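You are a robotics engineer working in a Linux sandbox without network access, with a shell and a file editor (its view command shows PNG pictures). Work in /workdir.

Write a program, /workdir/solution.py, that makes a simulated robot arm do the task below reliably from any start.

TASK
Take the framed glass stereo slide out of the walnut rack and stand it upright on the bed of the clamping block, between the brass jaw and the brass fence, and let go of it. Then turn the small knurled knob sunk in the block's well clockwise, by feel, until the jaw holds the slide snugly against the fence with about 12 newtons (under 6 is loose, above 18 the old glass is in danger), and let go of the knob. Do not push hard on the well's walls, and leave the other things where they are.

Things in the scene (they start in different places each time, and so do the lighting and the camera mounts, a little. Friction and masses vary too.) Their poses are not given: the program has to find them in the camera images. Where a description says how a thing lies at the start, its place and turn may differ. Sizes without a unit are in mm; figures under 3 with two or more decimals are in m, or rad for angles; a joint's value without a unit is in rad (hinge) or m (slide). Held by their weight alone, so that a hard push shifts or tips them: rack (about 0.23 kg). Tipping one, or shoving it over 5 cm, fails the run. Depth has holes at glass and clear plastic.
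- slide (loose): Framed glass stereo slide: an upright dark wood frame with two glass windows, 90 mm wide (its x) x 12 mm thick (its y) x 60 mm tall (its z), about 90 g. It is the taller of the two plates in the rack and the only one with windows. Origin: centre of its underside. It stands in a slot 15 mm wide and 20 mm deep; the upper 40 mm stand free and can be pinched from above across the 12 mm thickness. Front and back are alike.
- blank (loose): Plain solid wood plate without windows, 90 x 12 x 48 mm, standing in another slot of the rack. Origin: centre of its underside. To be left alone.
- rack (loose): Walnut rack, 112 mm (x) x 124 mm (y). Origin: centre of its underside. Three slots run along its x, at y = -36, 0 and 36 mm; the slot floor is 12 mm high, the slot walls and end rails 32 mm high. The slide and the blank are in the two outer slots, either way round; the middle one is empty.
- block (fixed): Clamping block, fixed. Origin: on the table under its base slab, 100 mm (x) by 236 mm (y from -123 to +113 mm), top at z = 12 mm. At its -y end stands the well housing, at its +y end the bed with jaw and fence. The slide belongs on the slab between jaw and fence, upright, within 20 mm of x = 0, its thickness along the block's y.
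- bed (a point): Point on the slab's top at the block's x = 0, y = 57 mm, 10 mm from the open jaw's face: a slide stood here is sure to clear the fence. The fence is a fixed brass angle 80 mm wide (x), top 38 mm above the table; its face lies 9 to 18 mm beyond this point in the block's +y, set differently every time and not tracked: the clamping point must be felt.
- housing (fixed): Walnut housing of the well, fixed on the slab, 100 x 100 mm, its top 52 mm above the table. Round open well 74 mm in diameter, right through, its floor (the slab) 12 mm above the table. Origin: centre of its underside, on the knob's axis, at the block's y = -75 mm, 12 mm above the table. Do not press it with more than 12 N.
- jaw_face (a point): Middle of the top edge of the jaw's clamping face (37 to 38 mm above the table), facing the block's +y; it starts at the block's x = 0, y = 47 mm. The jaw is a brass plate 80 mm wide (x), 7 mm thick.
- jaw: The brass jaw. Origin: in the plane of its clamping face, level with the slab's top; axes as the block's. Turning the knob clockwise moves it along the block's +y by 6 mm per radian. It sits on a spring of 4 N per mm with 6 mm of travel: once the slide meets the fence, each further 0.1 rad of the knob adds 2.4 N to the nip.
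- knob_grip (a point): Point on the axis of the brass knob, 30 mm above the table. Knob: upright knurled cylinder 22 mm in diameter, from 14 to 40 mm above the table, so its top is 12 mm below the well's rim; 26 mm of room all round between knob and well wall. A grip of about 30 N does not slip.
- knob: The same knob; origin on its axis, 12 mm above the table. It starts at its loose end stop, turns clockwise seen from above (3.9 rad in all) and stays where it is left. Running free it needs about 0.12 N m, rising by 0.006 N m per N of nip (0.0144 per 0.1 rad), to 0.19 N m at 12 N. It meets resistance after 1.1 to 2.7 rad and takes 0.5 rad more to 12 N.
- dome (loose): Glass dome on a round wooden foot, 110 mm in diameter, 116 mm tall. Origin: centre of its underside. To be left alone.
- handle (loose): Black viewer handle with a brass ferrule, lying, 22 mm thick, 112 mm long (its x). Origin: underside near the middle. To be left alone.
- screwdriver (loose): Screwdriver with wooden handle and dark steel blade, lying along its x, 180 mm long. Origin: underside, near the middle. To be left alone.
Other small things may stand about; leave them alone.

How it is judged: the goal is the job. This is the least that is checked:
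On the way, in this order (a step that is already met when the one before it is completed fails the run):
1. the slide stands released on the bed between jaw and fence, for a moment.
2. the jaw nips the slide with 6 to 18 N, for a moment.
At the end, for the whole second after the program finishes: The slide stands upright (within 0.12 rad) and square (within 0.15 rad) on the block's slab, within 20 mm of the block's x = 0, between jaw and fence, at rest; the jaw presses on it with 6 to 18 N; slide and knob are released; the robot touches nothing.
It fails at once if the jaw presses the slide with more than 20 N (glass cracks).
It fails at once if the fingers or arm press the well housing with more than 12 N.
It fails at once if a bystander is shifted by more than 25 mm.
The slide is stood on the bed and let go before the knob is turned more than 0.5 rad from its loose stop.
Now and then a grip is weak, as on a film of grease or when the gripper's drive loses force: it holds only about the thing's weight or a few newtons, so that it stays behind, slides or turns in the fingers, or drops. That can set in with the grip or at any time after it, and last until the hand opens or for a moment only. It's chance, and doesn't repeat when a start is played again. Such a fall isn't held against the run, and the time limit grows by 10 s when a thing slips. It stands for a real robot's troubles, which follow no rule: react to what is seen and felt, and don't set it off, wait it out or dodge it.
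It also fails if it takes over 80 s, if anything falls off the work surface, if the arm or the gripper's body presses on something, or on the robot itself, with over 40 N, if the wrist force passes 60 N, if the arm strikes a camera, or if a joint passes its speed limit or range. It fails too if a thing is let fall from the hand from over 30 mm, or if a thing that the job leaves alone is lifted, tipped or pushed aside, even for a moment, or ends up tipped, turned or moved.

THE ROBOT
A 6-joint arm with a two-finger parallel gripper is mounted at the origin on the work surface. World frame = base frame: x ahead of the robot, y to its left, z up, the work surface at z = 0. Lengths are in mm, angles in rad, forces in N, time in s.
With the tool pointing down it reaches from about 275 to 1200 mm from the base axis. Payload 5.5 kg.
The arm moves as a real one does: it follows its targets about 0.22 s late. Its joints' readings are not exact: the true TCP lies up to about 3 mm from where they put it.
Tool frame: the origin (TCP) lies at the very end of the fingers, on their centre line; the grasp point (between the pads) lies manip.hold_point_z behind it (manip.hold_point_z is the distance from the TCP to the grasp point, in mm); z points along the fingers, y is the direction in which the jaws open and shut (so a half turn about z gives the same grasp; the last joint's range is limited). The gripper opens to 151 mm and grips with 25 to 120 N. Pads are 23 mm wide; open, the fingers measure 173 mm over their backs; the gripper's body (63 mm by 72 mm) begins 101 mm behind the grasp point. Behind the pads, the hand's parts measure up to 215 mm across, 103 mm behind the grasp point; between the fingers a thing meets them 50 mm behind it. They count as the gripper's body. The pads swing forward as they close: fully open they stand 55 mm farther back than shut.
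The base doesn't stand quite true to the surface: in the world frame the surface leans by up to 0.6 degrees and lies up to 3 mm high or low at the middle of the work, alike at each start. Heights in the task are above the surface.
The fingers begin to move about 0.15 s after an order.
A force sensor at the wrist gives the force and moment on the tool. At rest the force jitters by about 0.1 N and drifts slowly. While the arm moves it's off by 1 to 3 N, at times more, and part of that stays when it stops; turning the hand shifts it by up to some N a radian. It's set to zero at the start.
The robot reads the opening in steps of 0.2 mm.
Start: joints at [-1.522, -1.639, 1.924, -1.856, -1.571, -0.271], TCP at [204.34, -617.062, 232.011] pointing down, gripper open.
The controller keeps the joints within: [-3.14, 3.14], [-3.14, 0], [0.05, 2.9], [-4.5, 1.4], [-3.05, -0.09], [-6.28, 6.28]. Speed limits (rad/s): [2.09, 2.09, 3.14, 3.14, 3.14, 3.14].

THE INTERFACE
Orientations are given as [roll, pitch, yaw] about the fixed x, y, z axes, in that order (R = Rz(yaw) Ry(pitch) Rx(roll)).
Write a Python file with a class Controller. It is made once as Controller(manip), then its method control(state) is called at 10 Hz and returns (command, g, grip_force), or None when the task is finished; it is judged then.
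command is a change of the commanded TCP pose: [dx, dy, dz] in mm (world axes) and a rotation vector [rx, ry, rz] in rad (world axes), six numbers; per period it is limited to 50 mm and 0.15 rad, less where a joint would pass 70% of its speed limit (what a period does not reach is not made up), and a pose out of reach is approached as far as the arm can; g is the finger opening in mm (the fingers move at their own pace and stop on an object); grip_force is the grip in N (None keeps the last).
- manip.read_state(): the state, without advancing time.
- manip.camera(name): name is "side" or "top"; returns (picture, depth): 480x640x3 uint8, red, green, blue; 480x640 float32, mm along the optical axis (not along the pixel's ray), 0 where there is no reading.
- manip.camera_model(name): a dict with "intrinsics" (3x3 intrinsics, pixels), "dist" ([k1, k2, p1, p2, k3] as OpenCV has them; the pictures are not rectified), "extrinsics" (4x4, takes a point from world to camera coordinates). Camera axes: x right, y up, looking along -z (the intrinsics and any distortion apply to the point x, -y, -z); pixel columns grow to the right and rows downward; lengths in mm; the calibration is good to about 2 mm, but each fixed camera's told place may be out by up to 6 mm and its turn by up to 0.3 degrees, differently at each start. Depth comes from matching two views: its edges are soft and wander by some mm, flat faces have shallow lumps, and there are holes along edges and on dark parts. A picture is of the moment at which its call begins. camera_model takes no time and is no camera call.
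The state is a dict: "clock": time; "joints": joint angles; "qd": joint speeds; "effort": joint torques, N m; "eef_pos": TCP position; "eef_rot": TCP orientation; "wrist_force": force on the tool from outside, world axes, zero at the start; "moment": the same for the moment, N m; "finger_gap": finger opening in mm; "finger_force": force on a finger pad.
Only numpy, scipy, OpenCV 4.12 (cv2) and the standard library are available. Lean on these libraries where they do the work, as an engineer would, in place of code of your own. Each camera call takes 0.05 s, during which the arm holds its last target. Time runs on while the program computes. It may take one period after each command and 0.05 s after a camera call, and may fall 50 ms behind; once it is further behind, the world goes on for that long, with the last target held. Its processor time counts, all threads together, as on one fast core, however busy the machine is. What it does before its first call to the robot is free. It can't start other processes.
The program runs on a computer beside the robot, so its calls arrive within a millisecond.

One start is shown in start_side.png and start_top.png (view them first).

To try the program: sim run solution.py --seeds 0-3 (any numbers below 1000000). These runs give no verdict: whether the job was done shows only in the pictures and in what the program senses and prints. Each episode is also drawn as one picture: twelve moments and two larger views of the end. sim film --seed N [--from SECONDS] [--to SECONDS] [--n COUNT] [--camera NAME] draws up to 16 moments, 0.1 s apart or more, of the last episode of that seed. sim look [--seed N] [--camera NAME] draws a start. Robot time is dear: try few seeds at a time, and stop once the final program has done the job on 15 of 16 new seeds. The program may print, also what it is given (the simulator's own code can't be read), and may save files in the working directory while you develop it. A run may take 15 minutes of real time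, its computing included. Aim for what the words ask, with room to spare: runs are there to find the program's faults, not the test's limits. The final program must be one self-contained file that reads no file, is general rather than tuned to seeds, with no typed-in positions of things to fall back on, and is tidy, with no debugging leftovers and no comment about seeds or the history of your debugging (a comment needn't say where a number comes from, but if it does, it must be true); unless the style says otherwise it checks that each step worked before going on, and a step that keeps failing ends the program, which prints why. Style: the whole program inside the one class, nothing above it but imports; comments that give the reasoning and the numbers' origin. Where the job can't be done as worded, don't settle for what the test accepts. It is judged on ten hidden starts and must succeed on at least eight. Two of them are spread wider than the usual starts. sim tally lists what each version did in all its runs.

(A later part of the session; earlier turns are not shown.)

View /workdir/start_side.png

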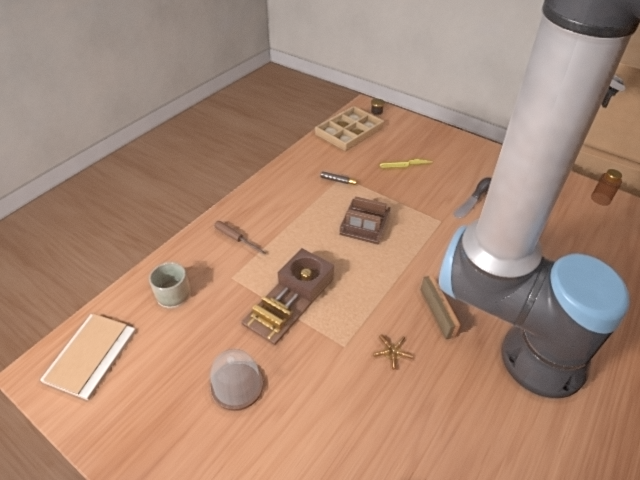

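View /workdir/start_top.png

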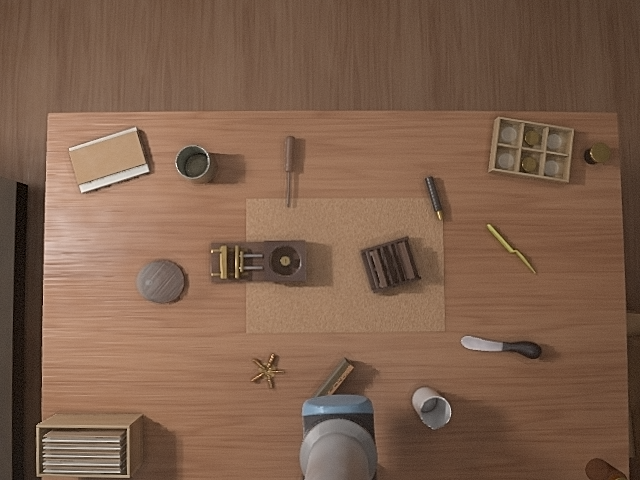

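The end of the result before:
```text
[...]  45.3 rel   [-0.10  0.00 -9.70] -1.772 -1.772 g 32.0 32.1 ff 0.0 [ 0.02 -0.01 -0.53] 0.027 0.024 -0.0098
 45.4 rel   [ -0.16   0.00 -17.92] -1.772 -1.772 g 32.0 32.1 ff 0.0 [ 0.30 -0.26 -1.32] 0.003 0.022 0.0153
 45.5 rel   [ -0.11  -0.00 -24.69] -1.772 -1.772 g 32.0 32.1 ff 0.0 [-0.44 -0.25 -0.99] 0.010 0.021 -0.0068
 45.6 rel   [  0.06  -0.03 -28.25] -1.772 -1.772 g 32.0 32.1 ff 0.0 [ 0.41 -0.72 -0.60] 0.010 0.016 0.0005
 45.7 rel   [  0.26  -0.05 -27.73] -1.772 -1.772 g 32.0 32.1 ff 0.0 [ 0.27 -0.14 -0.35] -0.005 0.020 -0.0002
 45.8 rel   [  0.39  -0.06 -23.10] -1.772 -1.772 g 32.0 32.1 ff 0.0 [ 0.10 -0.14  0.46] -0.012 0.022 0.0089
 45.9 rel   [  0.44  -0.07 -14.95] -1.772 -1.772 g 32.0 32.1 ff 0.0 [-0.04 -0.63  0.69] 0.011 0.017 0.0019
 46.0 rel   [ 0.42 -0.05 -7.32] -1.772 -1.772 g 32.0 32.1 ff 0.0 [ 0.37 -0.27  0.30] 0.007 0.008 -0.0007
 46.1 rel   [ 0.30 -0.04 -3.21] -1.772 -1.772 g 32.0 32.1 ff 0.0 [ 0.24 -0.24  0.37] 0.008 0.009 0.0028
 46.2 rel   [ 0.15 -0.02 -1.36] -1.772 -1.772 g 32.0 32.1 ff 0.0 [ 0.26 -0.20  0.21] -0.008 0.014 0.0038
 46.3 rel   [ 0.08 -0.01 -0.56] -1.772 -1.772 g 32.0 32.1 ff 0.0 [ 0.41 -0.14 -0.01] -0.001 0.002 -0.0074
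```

```bash
cd /workdir; cat > solution.py <<'E'
import cv2
import numpy as np
from scipy import ndimage, optimize
from scipy.spatial.transform import Rotation


class Controller:
    """Stands the stereo slide in the clamping block and tightens the jaw by feel."""

    class Failed(Exception):
        """A step that cannot be made to work; its text says why."""

    AREA = ((230, 950), (-600, 600))
    CELL = 5.0

    KNOB_Y, JAW_Y = -75.0, 47.0
    FENCE_THICK = 12.0
    PINCH = 47.0
    CLEAR = 125.0
    LEVER = 0.39
    STIFFNESS = 8.5

    NIP = 12.0
    NIP_PER_RAD = 24.0
    TORQUE_PER_NIP = 0.006

    def __init__(self, manip):
        cv2.setNumThreads(1)
        self.manip = manip
        self.state = None
        self.recent = []
        self.pos = self.yaw = self.sent = None
        self.tilt = 0.0
        self.opening, self.grip = 150.0, 30.0
        self.offset = np.zeros(3)
        self.script = self.job()

    def control(self, state):
        self.state = state
        self.recent = self.recent[-9:] + [np.r_[state["wrist_force"], state["moment"]]]
        if self.sent is None:
            self.pos, self.yaw = np.array(state["eef_pos"], float), state["eef_rot"][2]
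            self.sent = self.measured_pose()
        try:
            next(self.script)
        except StopIteration:
            return None
        except self.Failed as why:
            print("Giving up:", why)
            return None
        turn = self.hand_rotation(self.yaw, self.tilt)
        command = np.r_[self.pos - self.sent[0], (turn * self.sent[1].inv()).as_rotvec()]
        self.sent = (self.pos.copy(), turn)
        return command, self.opening, self.grip

    # ------------------------------------------------------------------ the job

    def job(self):
        self.survey()
        yield
        yield from self.touch_off()
        for _ in range(4):
            if (yield from self.pick_upright(self.slide, 12.0)) and (yield from self.stand_on_bed()):
                break
            yield from self.move(self.pos + [0, 0, 30])
            raise self.Failed("lost")
        yield from self.tighten()

    def touch_off(self):
        yaw = self.block[2]
        across, along = self.spin(yaw).T
        front, back = self.JAW_Y - 7, self.fence + self.FENCE_THICK
        for x, y, width, axis, turn in ((0, back - 6, 80.0, across, np.pi / 2),
                                        (40, (front + back) / 2, back - front, along, 0.0)):
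            self.opening = width + 28
            z = 27 - self.pad_lift(width)
            yield from self.travel(self.on_block(x, y, 62), self.hand_yaw(yaw + turn), 62)
            if (yield from self.descend(self.on_block(x, y, z), 40, 8.0)):
                raise self.Failed("the fingers met something beside the fence")
            self.offset[:2] += axis * (yield from self.feel_centre(axis, width, 1.5))
            yield from self.wait(2)
        print("offset", self.offset)

    def feel_centre(self, axis, width, step):
        start = self.opening
        zero = self.wrench(3)
        while self.opening > width - 4:
            self.opening -= step
            yield
            push = self.side_force(zero) @ axis
            if abs(push) > 0.6 or self.state["finger_force"] > 1.0:
                gap = self.state["finger_gap"]
                self.opening = start
                return np.sign(push) * max(gap - width, 0) / 2 + push / self.STIFFNESS
        raise self.Failed("the fingers closed on nothing where the camera saw the block")

    def pick_upright(self, pose, floor):
        self.opening, self.grip = 36.0, 40.0
        grasp = self.to_robot(pose[:2], floor + self.PINCH - 12)
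        yield from self.travel(grasp + [0, 0, 42], self.hand_yaw(pose[2]), 95)
        if (yield from self.descend(grasp, 45, 4.0)):
            return False
        for self.opening in (26, 20, 16, 13, 10, 0):
            yield
        yield from self.wait(3)
        if not self.holding(12):
            return False
        yield from self.move(grasp + [0, 0, 25], speed=60, settle=False)
        yield from self.move(np.r_[grasp[:2], self.CLEAR], settle=False)
        return self.holding(12)

    def stand_on_bed(self):
        y = (self.JAW_Y + self.fence) / 2
        seat = self.on_block(0, y, self.PINCH)
        yield from self.move(np.r_[seat[:2], self.CLEAR], self.hand_yaw(self.block[2]))
        if not self.holding(12):
            return False
        yield from self.move(seat + [0, 0, 52])
        if not (yield from self.descend(seat + [0, 0, 4], 25, 2.5)):
            yield from self.descend(seat - [0, 0, 5], 6, 2.5)
        print("seated", self.state["eef_pos"] - seat)
        if not self.holding(12):
            return False
        for self.opening in (11, 13, 16, 22, 32):
            yield
        yield from self.wait(2)
        yield from self.move(np.r_[seat[:2], 95], settle=False)
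        return True

    def tighten(self):
        self.opening, self.grip = 33.0, 35.0
        yield from self.travel(self.on_block(0, self.KNOB_Y, 62), self.hand_yaw(self.block[2]), 95)
        if (yield from self.descend(self.on_block(0, self.KNOB_Y, 25), 20, 3.0)):
            raise self.Failed("well")
        zero = self.wrench(4)
        for self.opening in (28, 25, 23, 22, 21, 20, 19, 10, 10, 10, 10, 10, 10, 10):
            yield
            self.give_way(zero)
        start, angles, torques = self.state["joints"][5], [], []
        yaw0, goal = self.yaw, 4.0
        while len(angles) < 200:
            turned = yaw0 - self.yaw
            self.yaw -= np.clip(goal - turned, 0, 0.04)
            yield
            self.give_way(zero)
            angles.append(self.state["joints"][5] - start)
            torques.append(self.state["moment"][2] - zero[5])
            a, t = np.array(angles), np.array(torques)
            a, t = a[a > 0.15], t[a > 0.15]
            if angles[-1] > 0.9:
                knees = np.arange(0.9, a[-1] + 0.01, 0.005)
                rest = t - 0.144 * np.maximum(a - knees[:, None], 0)
                knee = knees[rest.var(1).argmin()]
                goal = knee + 0.5
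                if angles[-1] > goal - 0.01:
                    break
        print("knee", knee, "seen", (self.fence - 59) / 6, "free", t[a < knee].mean(), "end", t[-4:].mean())
        for _ in range(8):
            yield
        self.opening = 32.0
        yield from self.wait(4)
        yield from self.move(self.pos + [0, 0, 45], speed=60, settle=False)
        yield from self.move(self.pos + [0, 0, 60])

    def give_way(self, zero):
        force = np.r_[self.side_force(zero), self.state["wrist_force"][2] - zero[2]]
        self.pos = self.pos + np.clip(force * [0.025, 0.025, 0.008], -0.4, 0.4)

    # ------------------------------------------------------------------ motion and touch

    def measured_pose(self):
        return np.array(self.state["eef_pos"], float), Rotation.from_euler("xyz", self.state["eef_rot"])

    @staticmethod
    def hand_rotation(yaw, tilt):
        return Rotation.from_euler("xyz", [np.pi, tilt, yaw])

    def hand_yaw(self, yaw):
        return (yaw - self.yaw + np.pi / 2) % np.pi - np.pi / 2 + self.yaw

    @staticmethod
    def pad_lift(opening):
        return 79.3 - np.sqrt(79.3 ** 2 - (opening / 2) ** 2)

    def wrench(self, count):
        return np.mean(self.recent[-count:], axis=0)

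    def side_force(self, zero):
        mx, my = self.state["moment"][:2] - zero[3:5]
        return np.array([-my, mx]) / self.LEVER

    def holding(self, width):
        return abs(self.state["finger_gap"] - (width - 2)) < 5

    @staticmethod
    def wait(periods):
        for _ in range(periods):
            yield

    def settle(self):
        for _ in range(10):
            yield
            if np.abs(self.state["qd"]).max() < 0.01:
                break

    def move(self, pos, yaw=None, tilt=None, speed=420.0, settle=True):
        start = np.r_[self.pos, self.yaw, self.tilt]
        end = np.r_[pos, self.yaw if yaw is None else yaw, self.tilt if tilt is None else tilt]
        length, angle = np.linalg.norm((end - start)[:3]), np.linalg.norm((end - start)[3:])
        cruise = int(np.ceil(10 * max(length / speed, angle / 1.3, 0.3)))
        ramp = 5 if max(length / 150, angle) > 1 else 3
        rate = np.convolve(np.ones(cruise), np.ones(ramp))
        for share in np.cumsum(rate) / rate.sum():
            pose = start + share * (end - start)
            self.pos, self.yaw, self.tilt = pose[:3], pose[3], pose[4]
            yield
        if settle:
            yield from self.settle()

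    def travel(self, pos, yaw, height):
        if self.pos[2] < height - 1:
            yield from self.move(np.r_[self.pos[:2], height], settle=False)
        top = max(height, min(self.pos[2], 150))
        yield from self.move(np.r_[pos[:2], max(top, pos[2])], yaw, settle=top <= pos[2] + 1)
        if top > pos[2] + 1:
            yield from self.move(pos)

    def descend(self, pos, speed, limit):
        zero = self.wrench(2)
        for _ in range(int(np.linalg.norm(pos - self.pos) / speed * 10) + 5):
            way = pos - self.pos
            self.pos = self.pos + way * min(1.0, speed / 10 / max(np.linalg.norm(way), 1e-6))
            yield
            if self.state["wrist_force"][2] - zero[2] > limit or np.linalg.norm(self.side_force(zero)) > limit:
                self.pos = self.state["eef_pos"] + [0, 0, 0.3]
                yield from self.wait(3)
                return True
        yield from self.wait(2)
        return False

    # ------------------------------------------------------------------ frames

    @staticmethod
    def spin(angle):
        c, s = np.cos(angle), np.sin(angle)
        return np.array([[c, -s], [s, c]])

    def to_robot(self, xy, height):
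        return np.r_[xy, height + (xy - self.middle) @ self.lean] + self.offset

    def on_block(self, x, y, height):
        return self.to_robot(self.block[:2] + self.spin(self.block[2]) @ [x, y], height)

    # ------------------------------------------------------------------ vision

    def survey(self):
        view = self.look("top", 4)
        heights = self.height_map(view)
        block, misfit = self.match(heights, self.block_shape, 145)
        rack, misfit = self.match(heights, self.rack_shape, 100)
        self.block, self.fence = self.fit_block(view, block)
        self.rack = self.fit_rack(view, rack)
        self.slide = np.r_[self.rack[:2] + self.spin(self.rack[2]) @ [0, 36], self.rack[2]]
        self.middle, self.lean = (self.block[:2] + self.rack[:2]) / 2, view["plane"][:2]
        print(self.block, self.fence, self.slide)

    def look(self, name, count):
        pictures, depths = map(np.array, zip(*(self.manip.camera(name) for _ in range(count))))
        model = self.manip.camera_model(name)
        readings = (depths > 0).sum(0)
        depth = np.where(2 * readings >= count, depths.sum(0) / np.maximum(readings, 1), 0)
        rows, cols = np.nonzero(depth)
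        rays = cv2.undistortPoints(np.float32(np.c_[cols, rows])[:, None], model["intrinsics"], model["dist"])[:, 0]
        pose = np.diag([1.0, -1.0, -1.0, 1.0]) @ model["extrinsics"]
        points = (np.c_[rays, np.ones(len(rays))] * depth[rows, cols, None] - pose[:3, 3]) @ pose[:3, :3]
        low, high = np.transpose(self.AREA)
        points = points[np.all((points[:, :2] > low) & (points[:, :2] < high), axis=1)]
        sample = points[::7]
        terms, plane = np.c_[sample[:, :2], np.ones(len(sample))], np.zeros(3)
        for band in (25, 10, 6, 5):
            near = np.abs(sample[:, 2] - terms @ plane) < band
            plane = np.linalg.lstsq(terms[near], sample[near, 2], rcond=None)[0]
        table = np.eye(4)
        table[:3, :3], table[2, 3] = Rotation.from_rotvec([plane[1], -plane[0], 0]).as_matrix(), plane[2]
        return {"picture": pictures.mean(0, dtype=np.float32), "model": model, "pose": pose @ table,
                "points": (points - table[:3, 3]) @ table[:3, :3], "plane": plane}

    @staticmethod
    def project(view, points):
        pose, model = view["pose"], view["model"]
        return cv2.projectPoints(np.asarray(points, float), cv2.Rodrigues(pose[:3, :3])[0], pose[:3, 3],
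                                 model["intrinsics"], model["dist"])[0][:, 0]

    def height_map(self, view):
        x, y, z = view["points"][view["points"][:, 2] > -20].T
        bins = [np.arange(low, high + 1, self.CELL) for low, high in self.AREA]
        count, total = (cv2.GaussianBlur(np.histogram2d(x, y, bins, weights=w)[0], (0, 0), 0.8)
                        for w in (None, np.minimum(z, 120)))
        nearest = ndimage.distance_transform_edt(count < 0.1, return_distances=False, return_indices=True)
        return np.float32((total / np.maximum(count, 1e-6))[tuple(nearest)])

    @staticmethod
    def block_shape(x, y):
        height = 12.0 * ((abs(x) < 50) & (y > -123) & (y < 113))
        height[(abs(x) < 40) & (((y > 36) & (y < 47)) | ((y > 70) & (y < 82)))] = 36
        radius = np.hypot(x, y + 75)
        height[(abs(x) < 50) & (abs(y + 75) < 50) & (radius > 37)] = 52
        height[radius < 11] = 40
        return height, (abs(x) < 62) & (abs(y + 5) < 130)

    @staticmethod
    def rack_shape(x, y):
        height = 26.0 * ((abs(x) < 56) & (abs(y) < 62))
        height[(abs(x) < 45) & (abs(y - 36) < 7)] = 72
        height[(abs(x) < 45) & (abs(y + 36) < 7)] = 60
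        return height, (abs(x) < 68) & (abs(y) < 74)

    def match(self, heights, shape, reach):
        half = int(reach / self.CELL)
        x, y = np.mgrid[-half:half + 1, -half:half + 1] * self.CELL
        found = []
        for yaw in np.arange(-np.pi, np.pi, np.pi / 24):
            c, s = np.cos(yaw), np.sin(yaw)
            height, mask = map(np.float32, shape(c * x + s * y, c * y - s * x))
            error = cv2.matchTemplate(heights, cv2.GaussianBlur(height, (0, 0), 0.8), cv2.TM_SQDIFF, mask=mask)
            least, _, (col, row), _ = cv2.minMaxLoc(error)
            found.append((least / mask.sum(), row, col, yaw))
        error, row, col, yaw = min(found)
        xy = np.transpose(self.AREA)[0] + (np.array([row, col]) + half + 0.5) * self.CELL
        return np.r_[xy, yaw], np.sqrt(error)

    @staticmethod
    def outline(x0, x1, y0, y1, z):
        corners = np.array([[x0, y0], [x1, y0], [x1, y1], [x0, y1]], float)
        edges = []
        for a, b in zip(corners, np.roll(corners, -1, axis=0)):
            length = np.linalg.norm(b - a)
            along = (b - a) / length
            steps = np.arange(1.5, length - 1, 3)[:, None]
            edges.append(np.c_[a + steps * along, np.tile([z, along[1], -along[0]], (len(steps), 1))])
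        return np.vstack(edges)

    def contrast(self, view, image, pose, edges, reach):
        turn = self.spin(pose[2])
        xy, step = edges[:, :2] @ turn.T + pose[:2], reach * edges[:, 3:] @ turn.T
        pixels = self.project(view, np.c_[np.r_[xy - step, xy + step], np.tile(edges[:, 2], 2)])
        inner, outer = np.split(ndimage.map_coordinates(image, pixels.T[::-1], order=1), 2)
        return (inner - outer).sum()

    @staticmethod
    def climb(score, start, steps):
        simplex = np.vstack([start, start + np.diag(steps)])
        return optimize.minimize(lambda p: -score(p), start, method="Nelder-Mead",
                                 options={"initial_simplex": simplex, "xatol": 0.02, "fatol": np.inf}).x

    def fit_block(self, view, pose):
        yellow = view["picture"] @ np.float32([0.5, 0.5, -0.8])
        ring = np.array([[np.cos(a), np.sin(a)] for a in np.linspace(0, 2 * np.pi, 46, endpoint=False)])
        brass = np.r_[np.c_[11 * ring + [0, self.KNOB_Y], np.full(len(ring), 40), ring],
                      self.outline(-40, 40, self.JAW_Y - 7, self.JAW_Y, 37.5)]
        housing = self.outline(-50, 50, -125, -25, 52)
        housing = housing[housing[:, 4] < 0.5]

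        def score(p):
            fence = self.outline(-40, 40, p[3], p[3] + self.FENCE_THICK, 38)
            return (self.contrast(view, image, p, np.r_[brass, fence], reach)
                    - 0.5 * self.contrast(view, image, p, housing, reach))

        fit = np.r_[pose, 70.5]
        for blur, reach in ((1.6, 4.0), (0.6, 1.8)):
            image = cv2.GaussianBlur(yellow, (0, 0), blur)
            fit = self.climb(score, fit, reach * np.array([0.5, 0.5, 0.01, 0.5]))
        return fit[:3], fit[3]

    def fit_rack(self, view, pose):
        red, blue = view["picture"][..., 0], view["picture"][..., 2]
        warm = 1.4 * np.log(red + 15) - np.log(blue + 15)
        bright = cv2.GaussianBlur(np.log(red + 25), (0, 0), 0.6)
        eye = self.spin(-pose[2]) @ (np.linalg.inv(view["pose"])[:2, 3] - pose[:2])
        rim = self.outline(-55, 55, -62, 62, 0)
        far = ((eye - rim[:, :2]) * rim[:, 3:]).sum(1) < 0
        rim[far, 2] = np.where(abs(rim[far, 3]) > 0.5, 32, 12)
        for blur, reach in ((2.0, 6.0), (0.8, 2.5)):
            image = cv2.GaussianBlur(warm, (0, 0), blur)
            pose = self.climb(lambda p: -self.contrast(view, image, p, rim, reach), pose,
                              reach * np.array([0.5, 0.5, 0.01]))
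        tops = np.vstack([self.outline(*box) for box in (
            (-45, 45, 30, 42, 72), (-45, 45, -42, -30, 60), (-48, 48, 7.5, 11.5, 32), (-48, 48, -11.5, -7.5, 32),
            (48, 55, -62, 62, 32), (-55, -48, -62, 62, 32))])
        return self.climb(lambda p: self.contrast(view, bright, p, tops, 2.0) - self.contrast(view, image, p, rim, 2.5),
                          pose, [1, 1, 0.02])
E
cat > wrap.txt <<'E'

import pickle, time
_C=Controller
class Controller(_C):
    def control(self, st):
        if self.state is None:
            np.set_printoptions(suppress=True,precision=2)
            self.name='data/log_%d'%(time.time()*10);self.lf=open(self.name+'.pkl','wb');print(self.name);self.last=None
        r=_C.control(self,st)
        g=self.script;names=[]
        while g is not None and getattr(g,'gi_frame',None) is not None:
            names.append(g.gi_code.co_name);g=g.gi_yieldfrom
        tag=[n for n in names if n not in('move','travel','wait','settle','descend')];tag=tag[-1] if tag else 'end'
        if tag!=self.last: print('%.1f %s'%(st['clock'],tag),end='; ');self.last=tag
        pickle.dump(dict(st,cmd=self.pos.copy(),yaw=self.yaw,g=self.opening,tag=tag),self.lf);self.lf.flush()
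        return r
E
cat solution.py wrap.txt > dev.py; sim run dev.py --seeds 0-1
```

```text
seed 0: stopped at 42.51 s: the force at the wrist passed 60 N (42.51 s, 0.67 s of it while the program computed)
  peaks (forces smoothed over 0.04 s; joint_speed as a share of its limit): {'wrist_N': 63.41, 'joint_speed': 0.47}
  printed:
    data/log_17992192608
    [546.71 172.85  -0.34] 74.01041300043627 [ 516.22 -277.19    2.82]
    0.0 job; 1.0 touch_off; 6.6 feel_centre; 8.1 touch_off; 12.7 feel_centre; 14.4 touch_off; offset [-4.73 -0.6   0.  ]
    14.6 pick_upright; 21.3 stand_on_bed; seated [ 0.14 -0.   -0.04]
    29.4 tighten; 
seed 1: ran (42.58 s, 0.88 s of it while the program computed)
  peaks (forces smoothed over 0.04 s; joint_speed as a share of its limit): {'wrist_N': 14.47, 'joint_speed': 0.44}
  printed:
    data/log_17992192603
    [631.8  155.25   0.31] 66.46292231717075 [ 602.54 -141.84   -0.14]
    0.0 job; 1.2 touch_off; 6.8 feel_centre; 8.2 touch_off; 12.8 feel_centre; 13.7 touch_off; offset [ 6.74 -6.6   0.  ]
    13.9 pick_upright; 20.2 stand_on_bed; seated [ 0.52  0.02 -0.84]
    28.1 tighten; knee 1.1850000000000003 seen 1.2438203861951251 free 0.13170219740763042 end 0.19841394009439028
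    41.3 end; 
seed 0 drawn, picture: /workdir/pics/film_12_0.png
seed 1 drawn, picture: /workdir/pics/film_12_1.png
2 run
```

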